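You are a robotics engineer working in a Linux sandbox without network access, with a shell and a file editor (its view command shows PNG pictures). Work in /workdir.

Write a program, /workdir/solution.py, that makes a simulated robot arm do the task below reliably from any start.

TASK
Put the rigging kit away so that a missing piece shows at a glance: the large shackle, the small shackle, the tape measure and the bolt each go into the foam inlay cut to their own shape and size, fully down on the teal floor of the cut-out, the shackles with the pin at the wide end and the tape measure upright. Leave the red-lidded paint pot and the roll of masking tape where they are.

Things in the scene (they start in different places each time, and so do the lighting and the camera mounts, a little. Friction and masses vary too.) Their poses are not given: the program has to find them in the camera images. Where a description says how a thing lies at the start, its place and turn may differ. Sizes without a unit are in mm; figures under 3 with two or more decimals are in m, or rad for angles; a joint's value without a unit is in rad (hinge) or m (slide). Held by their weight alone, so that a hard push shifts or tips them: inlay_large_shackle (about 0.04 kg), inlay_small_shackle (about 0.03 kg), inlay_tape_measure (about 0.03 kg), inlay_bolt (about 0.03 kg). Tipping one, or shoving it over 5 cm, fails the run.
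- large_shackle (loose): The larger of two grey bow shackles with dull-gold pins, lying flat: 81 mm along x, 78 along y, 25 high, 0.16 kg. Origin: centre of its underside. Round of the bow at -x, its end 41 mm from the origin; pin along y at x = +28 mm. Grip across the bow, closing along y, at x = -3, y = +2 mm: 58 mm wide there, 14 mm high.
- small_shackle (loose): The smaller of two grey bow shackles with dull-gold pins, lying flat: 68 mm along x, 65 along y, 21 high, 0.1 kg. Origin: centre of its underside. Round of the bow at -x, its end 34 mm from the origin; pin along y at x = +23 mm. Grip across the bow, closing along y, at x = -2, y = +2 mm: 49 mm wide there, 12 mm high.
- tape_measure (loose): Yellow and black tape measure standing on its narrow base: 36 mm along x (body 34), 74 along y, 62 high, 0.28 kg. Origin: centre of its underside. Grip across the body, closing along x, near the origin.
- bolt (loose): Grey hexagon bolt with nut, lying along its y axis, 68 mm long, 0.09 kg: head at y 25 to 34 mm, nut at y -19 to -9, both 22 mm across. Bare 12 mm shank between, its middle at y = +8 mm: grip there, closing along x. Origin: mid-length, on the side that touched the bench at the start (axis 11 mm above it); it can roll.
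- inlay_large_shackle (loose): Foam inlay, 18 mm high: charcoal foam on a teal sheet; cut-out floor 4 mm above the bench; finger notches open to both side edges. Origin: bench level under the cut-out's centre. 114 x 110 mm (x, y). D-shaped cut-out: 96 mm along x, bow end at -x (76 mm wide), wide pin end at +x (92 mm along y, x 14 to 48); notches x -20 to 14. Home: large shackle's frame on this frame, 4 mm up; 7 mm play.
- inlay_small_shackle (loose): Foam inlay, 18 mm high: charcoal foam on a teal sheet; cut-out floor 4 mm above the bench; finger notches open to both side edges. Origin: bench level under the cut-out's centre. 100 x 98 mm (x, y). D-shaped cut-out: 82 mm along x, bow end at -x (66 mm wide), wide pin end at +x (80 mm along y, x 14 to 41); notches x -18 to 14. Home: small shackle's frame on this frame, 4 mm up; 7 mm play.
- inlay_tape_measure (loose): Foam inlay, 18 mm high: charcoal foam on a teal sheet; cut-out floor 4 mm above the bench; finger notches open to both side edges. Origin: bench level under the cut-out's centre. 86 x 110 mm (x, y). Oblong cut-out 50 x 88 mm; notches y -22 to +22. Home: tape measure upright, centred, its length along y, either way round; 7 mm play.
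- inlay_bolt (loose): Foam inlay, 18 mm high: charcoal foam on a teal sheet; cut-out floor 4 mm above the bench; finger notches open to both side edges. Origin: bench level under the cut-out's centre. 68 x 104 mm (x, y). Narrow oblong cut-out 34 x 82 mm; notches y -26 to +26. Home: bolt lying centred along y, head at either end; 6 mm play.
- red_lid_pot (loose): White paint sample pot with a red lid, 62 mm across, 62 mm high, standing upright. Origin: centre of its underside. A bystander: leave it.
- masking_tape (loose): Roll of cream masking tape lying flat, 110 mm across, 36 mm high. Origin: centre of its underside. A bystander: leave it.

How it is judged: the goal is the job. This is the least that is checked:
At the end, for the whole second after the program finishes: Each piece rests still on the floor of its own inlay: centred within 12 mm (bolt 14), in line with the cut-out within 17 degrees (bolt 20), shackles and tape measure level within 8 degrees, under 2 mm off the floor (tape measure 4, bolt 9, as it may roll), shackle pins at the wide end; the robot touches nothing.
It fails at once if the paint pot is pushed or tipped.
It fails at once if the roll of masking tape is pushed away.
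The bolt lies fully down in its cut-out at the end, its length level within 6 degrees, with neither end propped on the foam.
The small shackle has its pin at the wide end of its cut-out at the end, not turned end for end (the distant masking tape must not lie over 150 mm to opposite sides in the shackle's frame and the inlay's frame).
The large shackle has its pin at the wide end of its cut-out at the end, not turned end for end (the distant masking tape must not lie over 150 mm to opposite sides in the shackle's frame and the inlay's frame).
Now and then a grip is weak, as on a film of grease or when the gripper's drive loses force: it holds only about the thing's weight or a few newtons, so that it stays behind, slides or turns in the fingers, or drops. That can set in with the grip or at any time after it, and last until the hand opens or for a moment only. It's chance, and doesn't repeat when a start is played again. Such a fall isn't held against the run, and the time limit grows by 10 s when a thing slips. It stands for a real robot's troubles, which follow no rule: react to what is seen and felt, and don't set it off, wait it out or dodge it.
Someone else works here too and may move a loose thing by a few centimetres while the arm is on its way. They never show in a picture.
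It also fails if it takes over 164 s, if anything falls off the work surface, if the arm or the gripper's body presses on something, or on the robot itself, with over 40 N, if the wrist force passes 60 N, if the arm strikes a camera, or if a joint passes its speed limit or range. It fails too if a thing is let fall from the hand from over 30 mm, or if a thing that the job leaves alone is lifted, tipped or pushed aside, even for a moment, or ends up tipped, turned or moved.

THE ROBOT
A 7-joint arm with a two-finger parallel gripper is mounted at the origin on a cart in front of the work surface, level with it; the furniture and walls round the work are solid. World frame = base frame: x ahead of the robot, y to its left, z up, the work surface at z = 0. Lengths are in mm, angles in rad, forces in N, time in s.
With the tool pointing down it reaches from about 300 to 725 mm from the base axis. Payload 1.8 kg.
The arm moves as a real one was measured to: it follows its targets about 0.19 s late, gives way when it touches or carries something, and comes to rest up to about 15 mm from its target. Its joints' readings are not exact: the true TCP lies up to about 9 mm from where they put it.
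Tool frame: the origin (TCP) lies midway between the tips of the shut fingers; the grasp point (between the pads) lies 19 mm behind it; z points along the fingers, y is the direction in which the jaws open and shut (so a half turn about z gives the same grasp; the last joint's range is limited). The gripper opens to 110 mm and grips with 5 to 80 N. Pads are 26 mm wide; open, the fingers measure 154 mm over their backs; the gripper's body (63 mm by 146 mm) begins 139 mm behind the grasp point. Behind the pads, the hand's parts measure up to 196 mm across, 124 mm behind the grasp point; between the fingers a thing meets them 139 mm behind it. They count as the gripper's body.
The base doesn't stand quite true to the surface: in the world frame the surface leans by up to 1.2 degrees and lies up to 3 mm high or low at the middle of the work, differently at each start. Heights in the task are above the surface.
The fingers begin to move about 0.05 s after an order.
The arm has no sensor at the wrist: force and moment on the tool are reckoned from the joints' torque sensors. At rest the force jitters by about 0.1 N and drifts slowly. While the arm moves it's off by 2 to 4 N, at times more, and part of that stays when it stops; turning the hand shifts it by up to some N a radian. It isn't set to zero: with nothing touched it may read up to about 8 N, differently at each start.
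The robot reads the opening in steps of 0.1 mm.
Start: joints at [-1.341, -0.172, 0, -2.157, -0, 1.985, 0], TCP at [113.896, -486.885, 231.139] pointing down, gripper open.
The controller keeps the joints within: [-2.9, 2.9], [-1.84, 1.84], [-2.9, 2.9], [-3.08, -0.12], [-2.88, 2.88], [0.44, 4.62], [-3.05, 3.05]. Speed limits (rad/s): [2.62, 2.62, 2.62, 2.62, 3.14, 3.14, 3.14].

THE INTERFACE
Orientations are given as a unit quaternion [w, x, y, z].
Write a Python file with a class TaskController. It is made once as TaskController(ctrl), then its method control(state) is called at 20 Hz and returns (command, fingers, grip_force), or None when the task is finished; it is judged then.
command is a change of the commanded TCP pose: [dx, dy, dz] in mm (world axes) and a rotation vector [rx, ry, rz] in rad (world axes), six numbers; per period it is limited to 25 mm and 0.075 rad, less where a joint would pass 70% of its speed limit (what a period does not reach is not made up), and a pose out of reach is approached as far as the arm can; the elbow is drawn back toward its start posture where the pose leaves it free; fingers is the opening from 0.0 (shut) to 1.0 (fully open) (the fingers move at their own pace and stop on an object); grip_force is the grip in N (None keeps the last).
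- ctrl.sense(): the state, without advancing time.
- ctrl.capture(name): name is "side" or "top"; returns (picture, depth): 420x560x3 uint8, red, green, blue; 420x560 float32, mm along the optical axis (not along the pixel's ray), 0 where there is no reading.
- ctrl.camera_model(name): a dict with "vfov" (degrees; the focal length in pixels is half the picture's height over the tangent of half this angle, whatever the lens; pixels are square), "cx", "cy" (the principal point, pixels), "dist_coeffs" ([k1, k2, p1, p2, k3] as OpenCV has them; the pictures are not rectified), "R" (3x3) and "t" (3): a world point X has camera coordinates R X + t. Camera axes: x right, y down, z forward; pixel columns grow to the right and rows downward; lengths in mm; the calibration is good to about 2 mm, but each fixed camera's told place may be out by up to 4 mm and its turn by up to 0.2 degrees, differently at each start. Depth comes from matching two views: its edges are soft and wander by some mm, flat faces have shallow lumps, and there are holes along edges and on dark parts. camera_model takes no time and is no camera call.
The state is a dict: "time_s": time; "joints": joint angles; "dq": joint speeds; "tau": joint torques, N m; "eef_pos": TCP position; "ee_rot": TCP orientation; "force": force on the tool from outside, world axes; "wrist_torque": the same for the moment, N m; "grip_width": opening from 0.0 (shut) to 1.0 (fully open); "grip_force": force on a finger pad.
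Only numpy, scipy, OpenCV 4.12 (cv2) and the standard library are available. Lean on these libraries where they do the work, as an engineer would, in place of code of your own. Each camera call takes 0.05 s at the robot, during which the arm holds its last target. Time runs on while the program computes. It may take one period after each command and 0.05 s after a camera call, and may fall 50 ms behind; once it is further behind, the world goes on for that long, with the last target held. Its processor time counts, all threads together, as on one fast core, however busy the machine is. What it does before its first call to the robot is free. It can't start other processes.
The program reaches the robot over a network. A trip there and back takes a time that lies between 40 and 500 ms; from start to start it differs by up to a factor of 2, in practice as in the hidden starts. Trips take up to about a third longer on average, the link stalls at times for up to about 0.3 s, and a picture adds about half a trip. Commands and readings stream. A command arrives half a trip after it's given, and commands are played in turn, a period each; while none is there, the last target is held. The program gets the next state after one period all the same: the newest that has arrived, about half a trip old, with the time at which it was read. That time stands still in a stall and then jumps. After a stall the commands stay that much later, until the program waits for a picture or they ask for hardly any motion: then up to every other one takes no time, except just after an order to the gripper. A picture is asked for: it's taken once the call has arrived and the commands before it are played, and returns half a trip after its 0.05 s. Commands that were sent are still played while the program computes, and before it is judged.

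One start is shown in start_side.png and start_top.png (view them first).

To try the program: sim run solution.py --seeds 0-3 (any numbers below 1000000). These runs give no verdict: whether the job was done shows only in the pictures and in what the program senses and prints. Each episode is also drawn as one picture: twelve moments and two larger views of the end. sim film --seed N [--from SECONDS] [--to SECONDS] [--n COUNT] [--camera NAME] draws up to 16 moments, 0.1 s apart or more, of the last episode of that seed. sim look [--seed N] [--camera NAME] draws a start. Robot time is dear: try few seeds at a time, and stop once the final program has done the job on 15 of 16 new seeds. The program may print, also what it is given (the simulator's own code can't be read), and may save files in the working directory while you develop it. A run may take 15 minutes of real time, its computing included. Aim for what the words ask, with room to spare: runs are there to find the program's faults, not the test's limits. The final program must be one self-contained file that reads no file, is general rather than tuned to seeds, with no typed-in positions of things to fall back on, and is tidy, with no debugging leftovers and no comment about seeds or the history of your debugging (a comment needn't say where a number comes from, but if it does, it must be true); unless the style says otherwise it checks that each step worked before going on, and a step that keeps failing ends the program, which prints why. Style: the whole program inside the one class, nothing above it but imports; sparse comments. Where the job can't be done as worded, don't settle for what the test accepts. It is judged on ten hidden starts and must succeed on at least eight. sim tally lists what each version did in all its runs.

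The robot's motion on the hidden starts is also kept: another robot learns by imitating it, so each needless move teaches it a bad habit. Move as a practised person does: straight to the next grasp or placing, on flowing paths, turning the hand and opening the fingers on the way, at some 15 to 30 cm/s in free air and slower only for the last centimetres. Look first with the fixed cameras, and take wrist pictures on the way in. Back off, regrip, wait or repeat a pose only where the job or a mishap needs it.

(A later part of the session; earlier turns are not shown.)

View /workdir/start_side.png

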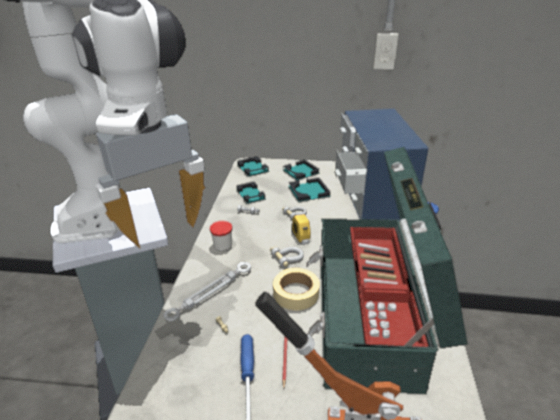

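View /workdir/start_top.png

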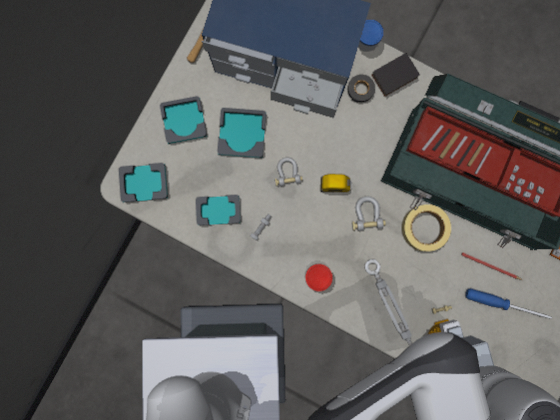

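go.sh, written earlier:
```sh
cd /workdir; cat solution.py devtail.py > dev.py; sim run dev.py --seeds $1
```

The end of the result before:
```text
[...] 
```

```bash
cd /workdir && cat -n solution.py | sed -n 1,540p
```

```bash
cd /workdir && cat -n solution.py | sed -n 540,1100p
```

```bash
cd /workdir && cat devtail.py go.sh ed.py; sim tally
```

```text
     1	from collections import deque
     2	from itertools import permutations, product
     3	from types import SimpleNamespace as Record
     4	
     5	import cv2
     6	import numpy as np
     7	from scipy.ndimage import map_coordinates
     8	from scipy.optimize import brentq, least_squares
     9	from scipy.spatial.transform import Rotation
    10	
    11	
    12	class TaskController:
    13	    """Puts the rigging kit into its inlays.
    14	
    15	    Things are found by fitting rendered models to the pictures. Poses are in the bench frame
    16	    (z = 0 on the surface). A hand pose is (x, y, z, yaw, pitch, roll), where x and y are the spot
    17	    on the bench at which the fingers point and z is the height of their tips.
    18	    """
    19	
    20	    DT = 0.05
    21	    STROKE = 110.0
    22	    FLOOR, RIM = 4.0, 18.0
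    23	    GRIP_FORCE = 35.0
    24	    FINGER_GIVE = 0.15
    25	    TRIES = 5
    26	    LEANS = (0.0, 0.05, -0.05, 0.1, -0.1, 0.15, -0.15, 0.2, -0.2)
    27	    LAST_JOINT = 2.97
    28	
    29	    DH = ((0, 333, 0), (0, 0, -1), (0, 316, 1), (82.5, 0, 1), (-82.5, 384, -1), (0, 0, 1), (88, 0, 1))
    30	    FLANGE, TOOL = 107.0, 348.3
    31	    JOINT_STIFFNESS = np.diag([20.1, 15.0, 34.9, 17.8, 25.3, 16.8, 12.0])
    32	    JOINT_DAMPING = np.diag([3.29, 4.09, 4.57, 3.98, 2.48, 1.68, 1.69])
    33	    JOINT_INERTIA = np.diag([0.3, 0.54, 0.36, 0.25, 0.1, 0.09, 0.09])
    34	    TOOL_STIFFNESS = np.repeat([329.0, 17.1], 3)
    35	    TOOL_DAMPING = np.repeat([37.3, 2.71], 3)
    36	    TOOL_INERTIA = np.repeat([4.46, 0.05], 3)
    37	    FRICTION = np.array([0.5, 0.9, 0.524, 0.647, 0.734, 0.644, 0.422])
    38	    TORQUE_BIAS = np.array([0.029, 0.142, 0.026, 0.311, 0.008, 0.101, 0.005])
    39	    JOINT_OFFSETS = np.array([-2.9, 10.5, 3.2, -1.1, 16.9, -3.7, 0.0]) / 1000
    40	    ELBOW_PULL = 0.042
    41	
    42	    # The dark oval cap on the wrist, in the tool frame with the last joint at zero.
    43	    CAP_CENTRE, CAP_AXES, CAP_TILT, CAP_DOME = (-0.5, 1.6, -420.2), (35.0, 33.7), -0.2, 7.1
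    44	
    45	    # Colours are relative to the bench's.
    46	    LOOKS = {
    47	        "top": dict(blur=0.55, metal=(0.87, 0.89, 0.94), gold=(0.99, 0.92, 0.74), teal=(0.16, 0.66, 0.69),
    48	                    foam=(0.45, 0.47, 0.53), yellow=(1.37, 1.17, 0.12), red=(1.2, 0.25, 0.25), finger=(0.6, 0.42, 0.15)),
    49	        "side": dict(blur=0.88, metal=(0.8, 0.82, 0.86), gold=(1.07, 1.0, 0.82), teal=(0.17, 0.45, 0.46),
    50	                     foam=(0.16, 0.165, 0.185), yellow=(0.73, 0.63, 0.34), red=(0.9, 0.3, 0.3), finger=(0.6, 0.46, 0.23)),
    51	    }
    52	    SUPERSAMPLE, WHITE = 4, 180.0
    53	
    54	    def __init__(self, ctrl):
    55	        self.ctrl = ctrl
    56	        self.make_things()
    57	        self.cameras = {name: self.make_camera(name) for name in ("top", "side")}
    58	        # Unknowns: 7 joint offsets, shift and turn of the base and of the side camera, depth offset.
    59	        spread = np.r_[[0.0045] * 7, [2.8] * 3, [0.002] * 3, [3.5] * 3, [0.0025] * 3, 2.0]
    60	        self.information, self.errors = np.diag(spread ** -2), np.r_[self.JOINT_OFFSETS, np.zeros(13)]
    61	        # The cameras compress highlights; this table undoes it.
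    62	        levels = np.arange(256, dtype=np.float32)
    63	        self.tone = np.minimum(levels, 200) + 55 * np.arctanh(np.clip((levels - 200) / 55, 0, 0.98))
    64	        self.opening = self.STROKE
    65	        self.held = None
    66	        self.program = self.run()
    67	
    68	    def control(self, state):
    69	        self.state = state
    70	        try:
    71	            return next(self.program, None)
    72	        except RuntimeError as reason:
    73	            print("Stopping:", reason)
    74	            return None
    75	
    76	    # ---- The job
    77	
    78	    def run(self):
    79	        self.start_arm()
    80	        self.survey()
    81	        while True:
    82	            if not self.unfinished():
    83	                yield from self.inspect()
    84	            if not self.unfinished():
    85	                print("All four pieces are seated in their inlays.")
    86	                return
    87	            piece, yaw = self.choose_next()
    88	            piece.tries += 1
    89	            if piece.tries > self.TRIES:
    90	                raise RuntimeError(f"the {piece.name} is still not seated after {self.TRIES} tries")
    91	            trouble = (yield from self.pick(piece, yaw)) or (yield from self.place(piece))
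    92	            if trouble:
    93	                print(f"{self.state['time_s']:.1f} s, {piece.name}: {trouble}")
    94	                self.held = None
    95	                yield from self.find_again(piece)
    96	
    97	    def unfinished(self):
    98	        return [p for p in self.pieces if not p.placed]
    99	
   100	    def pick(self, piece, yaw):
   101	        goal, opening = self.grasp_for(piece, yaw)
   102	        yield from self.move(self.raised(goal, max(48.0, piece.T[2, 3] + piece.height + 16)), opening, clearance=22)
   103	        views = self.look_from_hand()
   104	        self.track(piece, views)
   105	        if piece.lost:
   106	            return "no longer where it was"
   107	        goal, opening = self.grasp_for(piece, goal[3])
   108	        yield from self.move(goal, opening, gentle=True)
   109	        view = self.capture("top")
   110	        stopped_at = self.hand_pose()[2, 3]
   111	        if self.state["grip_force"] > 0.3 and stopped_at < 7 and self.inlay_under(piece) is None:
   112	            touch_height = 10 * np.abs(goal[4:]).max()
   113	            self.observe(self.pose_sensitivity(*self.kinematics(view.joints))[2:3], np.array([touch_height - stopped_at]), [1.0])
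   114	        if stopped_at > goal[2] + 5:
   115	            if self.inlay_under(piece) is None or stopped_at > self.RIM + 6:
   116	                return "the fingers met something on the way down"
   117	            yield from self.move(self.raised(goal, stopped_at + 2), opening, gentle=True)
   118	        yield from self.work_fingers(piece.width - 6, view, [piece.inlay] + self.unchecked())
   119	        self.opening = 0.0
   120	        yield from self.hold(2)
   121	        piece.in_hand = np.linalg.inv(self.hand_pose()) @ piece.T
   122	        piece.in_hand[1, 3] -= self.apply(piece.in_hand, piece.grip)[1]
   123	        piece.grasp_lean = goal[4:]
   124	        self.held, self.grip_time = piece, self.state["time_s"]
   125	        return None
   126	
   127	    def place(self, piece):
   128	        inlay = piece.inlay
   129	        for _ in range(3):
   130	            goal = self.release_for(piece)
   131	            yield from self.move(self.raised(goal, goal[2] + piece.hover), 0.0, clearance=piece.clearance)
   132	            if self.grip_lost():
   133	                return (yield from self.let_go(piece))
   134	            views = self.look_from_hand()
   135	            self.track(inlay, views)
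   136	            self.check_in_hand(piece, views[0])
   137	            if inlay.lost:
   138	                yield from self.find_again(inlay)
   139	                continue
   140	            goal = self.release_for(piece)
   141	            yield from self.move(self.raised(goal, goal[2] - 0.5), 0.0, gentle=True)
   142	            view = self.capture("top")
   143	            if self.grip_lost():
   144	                return (yield from self.let_go(piece))
   145	            short = self.hand_pose()[2, 3] - goal[2]
   146	            if short < 4:
   147	                break
   148	            print(f"{self.state['time_s']:.1f} s, {piece.name}: stopped {short:.0f} mm above the floor")
   149	            self.sight_cap(view)
   150	            view = None
   151	        if view is None:
   152	            yield from self.move(self.raised(goal, goal[2] + short - 1), 0.0, gentle=True)
   153	        piece.T = self.hand_pose() @ piece.in_hand
   154	        piece.T = self.lying(piece.T[:2, 3], self.yaw_of(piece.T), self.FLOOR)
   155	        piece.placed, piece.felt_floor, piece.checked = True, short < 4, False
   156	        self.held, self.opening = None, self.width() - 7
   157	        yield from self.work_fingers(piece.width + 14, view, self.unfinished())
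   158	        return None
   159	
   160	    def let_go(self, piece):
   161	        piece.T = self.lying((self.hand_pose() @ piece.in_hand)[:2, 3], self.yaw_of(self.hand_pose() @ piece.in_hand))
   162	        self.held = None
   163	        yield from self.hold(1)
   164	        return "slipped out of the fingers"
   165	
   166	    def grip_lost(self):
   167	        if self.held is None or self.state["time_s"] < self.grip_time + 0.5:
   168	            return False
   169	        return self.width() < self.held.width - 8
   170	
   171	    def work_fingers(self, opening, view, things):
   172	        """Ramps the fingers, and meanwhile works through a picture, one thing per period."""
   173	        jobs = deque(things if view else [])
   174	        for k, width in enumerate(np.linspace(self.opening, opening, 6)[1:]):
   175	            self.opening = width
   176	            yield self.step(self.at, touching=True)
   177	            if view and k == 0:
   178	                self.sight_cap(view)
   179	            elif jobs:
   180	                self.track(jobs.popleft(), [view])
   181	        for thing in jobs:
   182	            self.track(thing, [view])
   183	        self.judge_seating()
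   184	
   185	    def unchecked(self):
   186	        return [t for p in self.pieces if p.placed and not p.checked for t in (p.inlay, p)]
   187	
   188	    def inspect(self):
   189	        yield from self.move(self.vantage(self.unchecked(), 10), self.opening, clearance=15)
   190	        view = self.capture("top")
   191	        for piece in self.pieces:
   192	            self.track(piece.inlay, [view])
   193	            self.track(piece, [view])
   194	        self.judge_seating()
   195	        for piece in self.pieces:
   196	            if piece.lost or (piece.placed and not piece.checked):
   197	                yield from self.find_again(piece)
   198	
   199	    def judge_seating(self):
   200	        for piece in self.pieces:
   201	            if piece.placed and (piece.seen or piece.lost):
   202	                piece.checked = piece.placed = self.is_seated(piece)
   203	                if not piece.placed:
   204	                    print(f"{self.state['time_s']:.1f} s, {piece.name}: not seated")
   205	            piece.seen = False
   206	
   207	    def is_seated(self, piece):
   208	        relative = np.linalg.inv(piece.inlay.T) @ piece.T
   209	        if piece.lost or relative[2, 2] < 0.99:
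   210	            return False
   211	        outline = cv2.convexHull(np.float32(self.apply(relative, piece.points)[:, :2]))[:, 0]
   212	        gap = min(cv2.pointPolygonTest(piece.inlay.cutout, (float(x), float(y)), True) for x, y in outline)
   213	        turn = self.wrap(self.yaw_of(relative), piece.period)
   214	        return gap > (-1.0 if piece.felt_floor else 1.5) and abs(turn) < 0.25 and np.hypot(*relative[:2, 3]) < 10
   215	
   216	    def find_again(self, thing):
   217	        for room in (45, 120, 200):
   218	            yield from self.move(self.vantage([thing], room), self.opening, clearance=25)
   219	            view = self.capture("top")
   220	            for other in self.things:
   221	                if other is not thing and other is not self.held:
   222	                    self.track(other, [view])
   223	            if self.find(thing, view):
   224	                if thing in self.pieces:
   225	                    thing.placed = True
   226	                self.judge_seating()
   227	                return
   228	        raise RuntimeError(f"cannot find the {thing.name}")
   229	
   230	    # ---- Choosing grasps
   231	
   232	    def yaw_choices(self, piece):
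   233	        """(grasp yaw, release yaw, how far the last joint falls short), for every way of turning."""
   234	        start, turn = self.yaw_of(piece.T) + piece.jaw, self.yaw_of(piece.inlay.T) - self.yaw_of(piece.T)
   235	        choices = []
   236	        for half_turns, periods in product(range(-2, 3), (-1, 0, 1)):
   237	            grasp = self.wrap(start, np.pi) + half_turns * np.pi
   238	            release = grasp + self.wrap(turn, piece.period) + periods * piece.period
   239	            short = (abs(grasp - self.limit_yaw(piece.T[:2, 3], grasp))
   240	                     + 2 * abs(release - self.limit_yaw(piece.inlay.T[:2, 3], release)))
   241	            choices.append((grasp, release, short))
   242	        least = min(c[2] for c in choices)
   243	        return [c for c in choices if c[2] <= least + 0.02]
   244	
   245	    def choose_next(self):
   246	        """The first piece and grasp yaw of the quickest order; a hemmed-in piece waits for its neighbours."""
   247	        def route(order):
   248	            place, ends = self.at[:2], [(0.0, self.at[3], None)]
   249	            for piece in order:
   250	                there, home = piece.T[:2, 3], piece.inlay.T[:2, 3]
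   251	                reach, carry = np.linalg.norm(there - place), np.linalg.norm(home - there)
   252	                ends = [min((cost + self.travel_time(reach, grasp - yaw) + self.travel_time(carry, release - grasp)
   253	                             + 0.2 * (abs(grasp - yaw) + abs(release - grasp)) + crowded * (first is None),
   254	                             release, grasp if first is None else first)
   255	                            for cost, yaw, first in ends) for grasp, release, crowded in choices[piece.name]]
   256	                place = home
   257	            cost, _, first = min(ends)
   258	            return cost, order[0], first
   259	
   260	        todo, choices = self.unfinished(), {}
   261	        for p in todo:
   262	            choices[p.name] = [(grasp, release, 0.3 * self.crowding(p, self.grasp_pose(p, grasp), p.span + 18))
   263	                               for grasp, release, _ in self.yaw_choices(p)]
   264	        return min(map(route, permutations(todo)), key=lambda r: r[0])[1:]
   265	
   266	    def limit_yaw(self, xy, yaw):
   267	        bearing = np.arctan2(xy[1], xy[0])
   268	        return float(np.clip(yaw, bearing - self.LAST_JOINT, bearing + self.LAST_JOINT))
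   269	
   270	    def crowding(self, piece, goal, opening):
   271	        """Zero if the hand has room to spare at the goal, and larger the deeper it reaches into an obstacle."""
   272	        obstacles = self.obstacles(without=[piece] + [p.inlay for p in self.pieces])
   273	        needed = self.lowest_safe(np.tile(goal, (4, 1)), opening, obstacles, np.array([3.0, -1, -5, -9]))
   274	        return np.clip(needed - goal[2], 0, 8) @ [1, 2, 3, 4]
   275	
   276	    def grasp_pose(self, piece, near_yaw, lean=0.0):
   277	        """A lean turns the hand about the piece's y axis."""
< truncated lines 278-316 >
... room):
   317	        """The nearest hand pose at which the arm hides none of the things from the top camera."""
   318	        eye, obstacles, options = self.cameras["top"].eye, self.obstacles(), []
   319	        # The arm as balls: back towards the base, to the left, above the fingertips, radius.
   320	        balls = np.array([[0, 0, 40, 45], [0, 0, 180, 85], [0, 0, 400, 55], [88, 30, 350, 100], [250, 20, 450, 85]])
   321	        for step, angle in product(range(40, 420, 30), np.arange(16) * np.pi / 8):
   322	            xy = self.at[:2] + step * np.array([np.cos(angle), np.sin(angle)])
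   323	            if not 310 < np.linalg.norm(xy) < 680 or abs(np.arctan2(xy[1], xy[0]) + 0.3) > 0.75:
   324	                continue
   325	            goal = np.r_[xy, 100.0, self.limit_yaw(xy, self.at[3]), self.at[4:] * (self.held is not None)]
   326	            out = xy / np.linalg.norm(xy)
   327	            centres = np.c_[xy - balls[:, :1] * out + balls[:, 1:2] * [-out[1], out[0]], goal[2] + balls[:, 2]]
   328	            shadow = eye[2] / (eye[2] - centres[:, 2:])
   329	            spots = (eye + (centres - eye) * shadow)[:, :2]
   330	            gap = min((np.linalg.norm(spots - t.T[:2, 3], axis=1) - balls[:, 3] * shadow[:, 0]).min() - 0.7 * t.radius
   331	                      for t in things or self.pieces)
   332	            options.append((step + 5 * max(0.0, room - gap), goal))
   333	        for _, goal in sorted(options, key=lambda o: o[0]):
   334	            if self.lowest_safe(goal[None], self.opening, obstacles, np.array([50.0]))[0] < goal[2] - 20:
   335	                return goal
   336	        raise RuntimeError("there is no free place to look from")
   337	
   338	    # ---- Paths
   339	
   340	    def obstacles(self, without=()):
   341	        points = [self.furniture]
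   342	        for thing in self.things:
   343	            if thing is not self.held and not any(thing is t for t in without):
   344	                points.append(self.apply(thing.T, thing.shell))
   345	        return np.vstack(points)
   346	
   347	    def lowest_safe(self, poses, opening, obstacles, margins):
   348	        """For each hand pose, the fingertip height at which hand and load would graze an obstacle."""
   349	        low, high = poses[:, :2].min(axis=0) - 150, poses[:, :2].max(axis=0) + 150
   350	        obstacles = obstacles[((obstacles[:, :2] > low) & (obstacles[:, :2] < high)).all(axis=1)]
   351	        dx, dy = np.moveaxis(obstacles[None, :, :2] - poses[:, None, :2], 2, 0)
   352	        cos, sin, margins = np.cos(poses[:, 3:4]), np.sin(poses[:, 3:4]), margins[:, None]
   353	        x = dx * cos + dy * sin - obstacles[:, 2] * np.tan(poses[:, 4:5])
   354	        y = dy * cos - dx * sin + obstacles[:, 2] * np.tan(poses[:, 5:6])
   355	        along, across = np.abs(x) - margins, np.abs(y) - margins
   356	        half = max(opening, self.held.width if self.held else 0) / 2
   357	        underside = np.where((np.hypot(x, y) < 50 + margins) | (np.hypot(x - 48, y + 48) < 38 + margins), 240.0, np.inf)
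   358	        underside[(along < 32) & (across < 73)] = 155.0
   359	        underside[(along < 16) & (across < half + 43)] = 105.0
   360	        underside = np.where((along < 13) & (across < half + 36), np.maximum(0, across - half - 2) / 0.45, underside)
   361	        if self.held:
   362	            load = self.apply(self.held.in_hand, self.held.shell) * [1, -1, -1]
   363	            low, high = load.min(axis=0), load.max(axis=0)
   364	            under = (x > low[0] - margins) & (x < high[0] + margins) & (y > low[1] - margins) & (y < high[1] + margins)
   365	            underside[under] = -self.held.tip
   366	        return (obstacles[:, 2] - underside).max(axis=1, initial=0.0)
   367	
   368	    @staticmethod
   369	    def travel_time(distance, turn):
   370	        cruise = max(distance / 280, abs(turn) / 1.3)
   371	        return cruise + 0.6 if cruise > 0.6 else max(0.3, 2 * (0.6 * cruise) ** 0.5)
   372	
   373	    @staticmethod
   374	    def ease(t, duration, ramp=np.inf):
   375	        """Progress from 0 to 1, with cosine-shaped speed ramps."""
   376	        ramp, t = min(ramp, duration / 2), np.clip(t, 0, duration)
   377	        rise, fall = np.minimum(t, ramp), np.minimum(duration - t, ramp)
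   378	        run_up, run_out = ((u - ramp / np.pi * np.sin(np.pi * u / ramp)) / 2 for u in (rise, fall))
   379	        return (run_up + np.clip(t - ramp, 0, duration - 2 * ramp) + ramp / 2 - run_out) / (duration - ramp)
   380	
   381	    def plan(self, goal, opening, clearance, gentle):
   382	        """Rise, travel and descent, overlapped as far as the obstacles allow. Also returns the progress."""
   383	        start, obstacles, share = self.at, self.obstacles(), np.linspace(0, 1, 31)
   384	        chord, turn = goal[:2] - start[:2], np.abs(goal[3:] - start[3:]).max()
   385	        extent = np.linalg.norm(chord) + 40 * turn
   386	        from_end = np.minimum(share, 1 - share) * extent
   387	
   388	        def route(progress, bulge):
   389	            poses = start + progress[:, None] * (goal - start)
   390	            poses[:, :2] += bulge * np.sin(np.pi * progress)[:, None] * [-chord[1], chord[0]]
   391	            return poses
   392	
   393	        options = []
   394	        for bulge in (0.0, 0.1, -0.1, 0.2, -0.2):
   395	            poses = route(share, bulge)
   396	            needed = self.lowest_safe(poses, max(opening, self.opening), obstacles, np.minimum(20, 0.35 * from_end - 2))
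   397	            needed = np.minimum(needed + np.minimum(clearance, 3 + 0.6 * from_end), 230) * (needed > 0) * (from_end > 3)
   398	            climb = max(0.0, needed.max() - max(start[2], goal[2]))
   399	            reach = np.linalg.norm(poses[:, :2], axis=1)
   400	            out_of_reach = reach.max() > max(720, reach[0], reach[-1]) or reach.min() < min(310, reach[0], reach[-1])
   401	            options.append((climb + 250 * abs(bulge) + 1000 * out_of_reach, bulge, needed))
   402	            if gentle or options[0][0] < 35:
   403	                break
   404	        _, bulge, needed = min(options, key=lambda o: o[0])
   405	        if gentle:
   406	            needed = np.minimum(needed, start[2] - 1)
   407	
   408	        peak = max(start[2], goal[2], needed.max() + 1)
   409	        rise, drop = peak - start[2], peak - goal[2]
   410	        across = self.travel_time(np.hypot(np.linalg.norm(chord) * (1 + 3 * bulge ** 2), drop * (not gentle)), turn)
   411	        up = 0.4 + rise / 180
   412	        t = np.arange(1, 240) * self.DT
   413	        height = start[2] + rise * self.ease(t, up)
   414	        for wait in np.arange(0, up + self.DT, self.DT):
   415	            progress = self.ease(t - wait, across, 0.6)
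   416	            floor = np.interp(progress, share, needed) * (np.minimum(progress, 1 - progress) * extent > 2)
   417	            if (height >= floor).all():
   418	                break
   419	        quickest = 0.45 + drop / 70 if gentle else 0.4 + drop / 180
   420	        slow = [(wait + across - d, d) for d in np.arange(wait + across - up * (rise > 1), quickest, -0.2)]
   421	        late = [(b, quickest) for b in np.arange(max(0.0, wait + across - quickest), max(up, wait + across) + self.DT, self.DT)]
   422	        for begin, down in slow + late:
   423	            if (height - drop * self.ease(t - begin, down) >= floor).all():
   424	                break
   425	        path = route(progress, bulge)
   426	        path[:, 2] = height - drop * self.ease(t - begin, down)
   427	        count = int(np.ceil(max(wait + across, up * (rise > 1), (begin + down) * (drop > 1)) / self.DT))
   428	        path[count - 1:] = goal
   429	        return path[:count + 2], progress[:count + 2]
   430	
   431	    def move(self, goal, opening, clearance=6.0, gentle=False):
   432	        path, progress = self.plan(goal, opening, clearance, gentle)
   433	        first_opening, resting_force = self.opening, self.state["force"][2]
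   434	        for pose, share in zip(path, progress):
   435	            self.opening = first_opening + (opening - first_opening) * np.clip(2 * share - 0.4, 0, 1)
   436	            yield self.step(pose, descending=gentle)
   437	            if gentle and self.state["force"][2] - resting_force > 14:
   438	                return
   439	            if not gentle and self.grip_lost():
   440	                yield from self.coast()
   441	                return
   442	
   443	    def coast(self):
   444	        velocity = (self.at - self.before) * [1, 1, self.at[2] > self.before[2], 1, 1, 1]
   445	        for share in np.linspace(1, 0, 7)[1:]:
   446	            yield self.step(self.at + share * velocity)
   447	
   448	    def hold(self, periods):
   449	        for _ in range(periods):
   450	            yield self.step(self.at, touching=True)
   451	
   452	    # ---- The arm
   453	
   454	    def kinematics(self, joints, length=TOOL):
   455	        T, origins, axes = np.eye(4), [], []
   456	        for (a, d, twist), q in zip(self.DH, joints):
   457	            c, s, flat = np.cos(q), np.sin(q), 1 - abs(twist)
   458	            T = T @ np.array([[c, -s, 0, a], [s * flat, c * flat, -twist, -twist * d],
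   459	                              [s * twist, c * twist, flat, flat * d], [0, 0, 0, 1]])
   460	            origins.append(T[:3, 3].copy())
   461	            axes.append(T[:3, 2].copy())
   462	        T[:3, 3] += length * T[:3, 2]
   463	        return T, np.vstack([np.cross(axes, T[:3, 3] - origins).T, np.transpose(axes)])
   464	
   465	    def start_arm(self):
   466	        self.model_joints, self.command_joints = self.state["joints"].copy(), self.state["joints"].copy()
   467	        self.commanded = self.kinematics(self.model_joints)[0]
   468	        self.recent = deque([self.commanded], maxlen=13)
   469	        self.friction_sign = self.TORQUE_BIAS / self.FRICTION
   470	        self.joint_step, self.mismatch, self.correction = np.zeros(7), np.zeros(6), np.zeros((2, 6))
   471	        self.load, self.read_at = 0.0, -1.0
   472	
   473	    def step(self, pose, descending=False, touching=False):
   474	        """One period's command: the arm's lag, friction and load are cancelled, and what is left is fed back."""
   475	        self.before, self.at = self.at, pose
   476	        if self.state["time_s"] > self.read_at and not touching:
   477	            measured = self.kinematics(self.state["joints"])[0]
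   478	            misses = [self.difference(measured, T) for T in list(self.recent)[:max(1, len(self.recent) - 2)]]
   479	            miss = min(misses, key=lambda m: np.linalg.norm((m - self.mismatch) * [1, 1, 1, 150, 150, 150]))
   480	            calm = 1 / (1 + (max(np.linalg.norm(self.difference(self.recent[-1], self.recent[0]) * [1, 1, 0.5, 150, 150, 150]), 1) / 30) ** 2)
   481	            limit = np.repeat([12, 0.04], 3)
   482	            self.mismatch += 0.25 * np.array([1, 1, not descending, 1, 1, 1]) * (calm * np.clip(miss, -limit, limit) - self.mismatch * max(calm, 0.3))
   483	        self.read_at = self.state["time_s"]
   484	
   485	        T, J = self.kinematics(self.model_joints)
   486	        wanted = -self.pose_sensitivity(T, J) @ self.errors - self.mismatch
   487	        self.correction[0] += 0.45 * (wanted - self.correction[0])
   488	        self.correction[1] += 0.45 * (self.correction[0] - self.correction[1])
   489	        target = self.displaced(self.bench @ self.hand_matrix(pose), self.correction[1])
   490	        self.recent.append(target)
   491	
   492	        metres = np.repeat([1e-3, 1.0], 3)
   493	        J, at_flange = J * metres[:, None], self.kinematics(self.model_joints, self.FLANGE)[1] * metres[:, None]
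   494	        stiffness = self.JOINT_STIFFNESS + at_flange.T * self.TOOL_STIFFNESS @ at_flange
   495	        damping = self.JOINT_DAMPING + at_flange.T * self.TOOL_DAMPING @ at_flange
   496	        inertia = self.JOINT_INERTIA + at_flange.T * self.TOOL_INERTIA @ at_flange
   497	        compliance, inverse = np.linalg.inv(stiffness), np.linalg.pinv(J)
   498	        task, elbow = inverse @ (self.difference(target, T) * metres), np.linalg.svd(J)[2][-1]
   499	        self.load += 0.4 * ((9.81 * self.held.mass if self.held and not self.grip_lost() else 0.0) - self.load)
   500	
   501	        def drive(swivel):
   502	            step = task + swivel * elbow
   503	            sign = np.clip(self.friction_sign + step / 0.0007, -1, 1)
   504	            change = task - self.joint_step
   505	            torque = (damping @ (step - change / 2) / self.DT + inertia @ change / self.DT ** 2
   506	                      + self.FRICTION * sign - self.TORQUE_BIAS + self.load * J[2])
   507	            return step, sign, self.model_joints + step - task + compliance @ torque
   508	
   509	        # The elbow cannot be commanded, so take the swivel that the robot's own controller will produce.
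   510	        pull = -self.ELBOW_PULL * elbow[2] * self.command_joints[2]
   511	        step, self.friction_sign, self.command_joints = drive(
   512	            brentq(lambda s: elbow @ (drive(s)[2] - self.command_joints) - pull, -0.5, 0.5, xtol=1e-6))
   513	        self.model_joints, self.joint_step = self.model_joints + step, task
   514	        command = self.difference(self.kinematics(self.command_joints)[0], self.commanded)
   515	        command /= max(1.0, np.linalg.norm(command[:3]) / 24, np.linalg.norm(command[3:]) / 0.074)
   516	        self.commanded = self.displaced(self.commanded, command)
   517	        return command, float(np.clip(self.opening / self.STROKE, 0, 1)), self.GRIP_FORCE
   518	
   519	    def catch_up(self):
   520	        """After a picture no command is under way: forget them, and take over the real elbow."""
   521	        self.recent = deque([self.recent[-1]], maxlen=self.recent.maxlen)
   522	        elbow = np.linalg.svd(self.kinematics(self.model_joints)[1])[2][-1]
   523	        swivel = elbow @ (self.state["joints"] - self.model_joints) * elbow
   524	        for joints in (self.model_joints, self.command_joints):
   525	            before = self.kinematics(joints)[0]
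   526	            T, J = self.kinematics(joints + swivel)
   527	            joints += swivel + np.linalg.pinv(J) @ self.difference(before, T)
   528	
   529	    def width(self):
   530	        return self.state["grip_width"] * self.STROKE + self.FINGER_GIVE * self.state["grip_force"]
   531	
   532	    def hand_pose(self):
   533	        T, J = self.kinematics(self.state["joints"])
   534	        return np.linalg.inv(self.bench) @ self.displaced(T, self.pose_sensitivity(T, J) @ self.errors)
   535	
   536	    # ---- Calibration of the arm and the side camera against the top camera
   537	
   538	    def pose_sensitivity(self, T, J):
   539	        return np.hstack([J, self.rigid_sensitivity(T[:3, 3] - self.cameras["top"].eye), np.zeros((6, 7))])
   540
```

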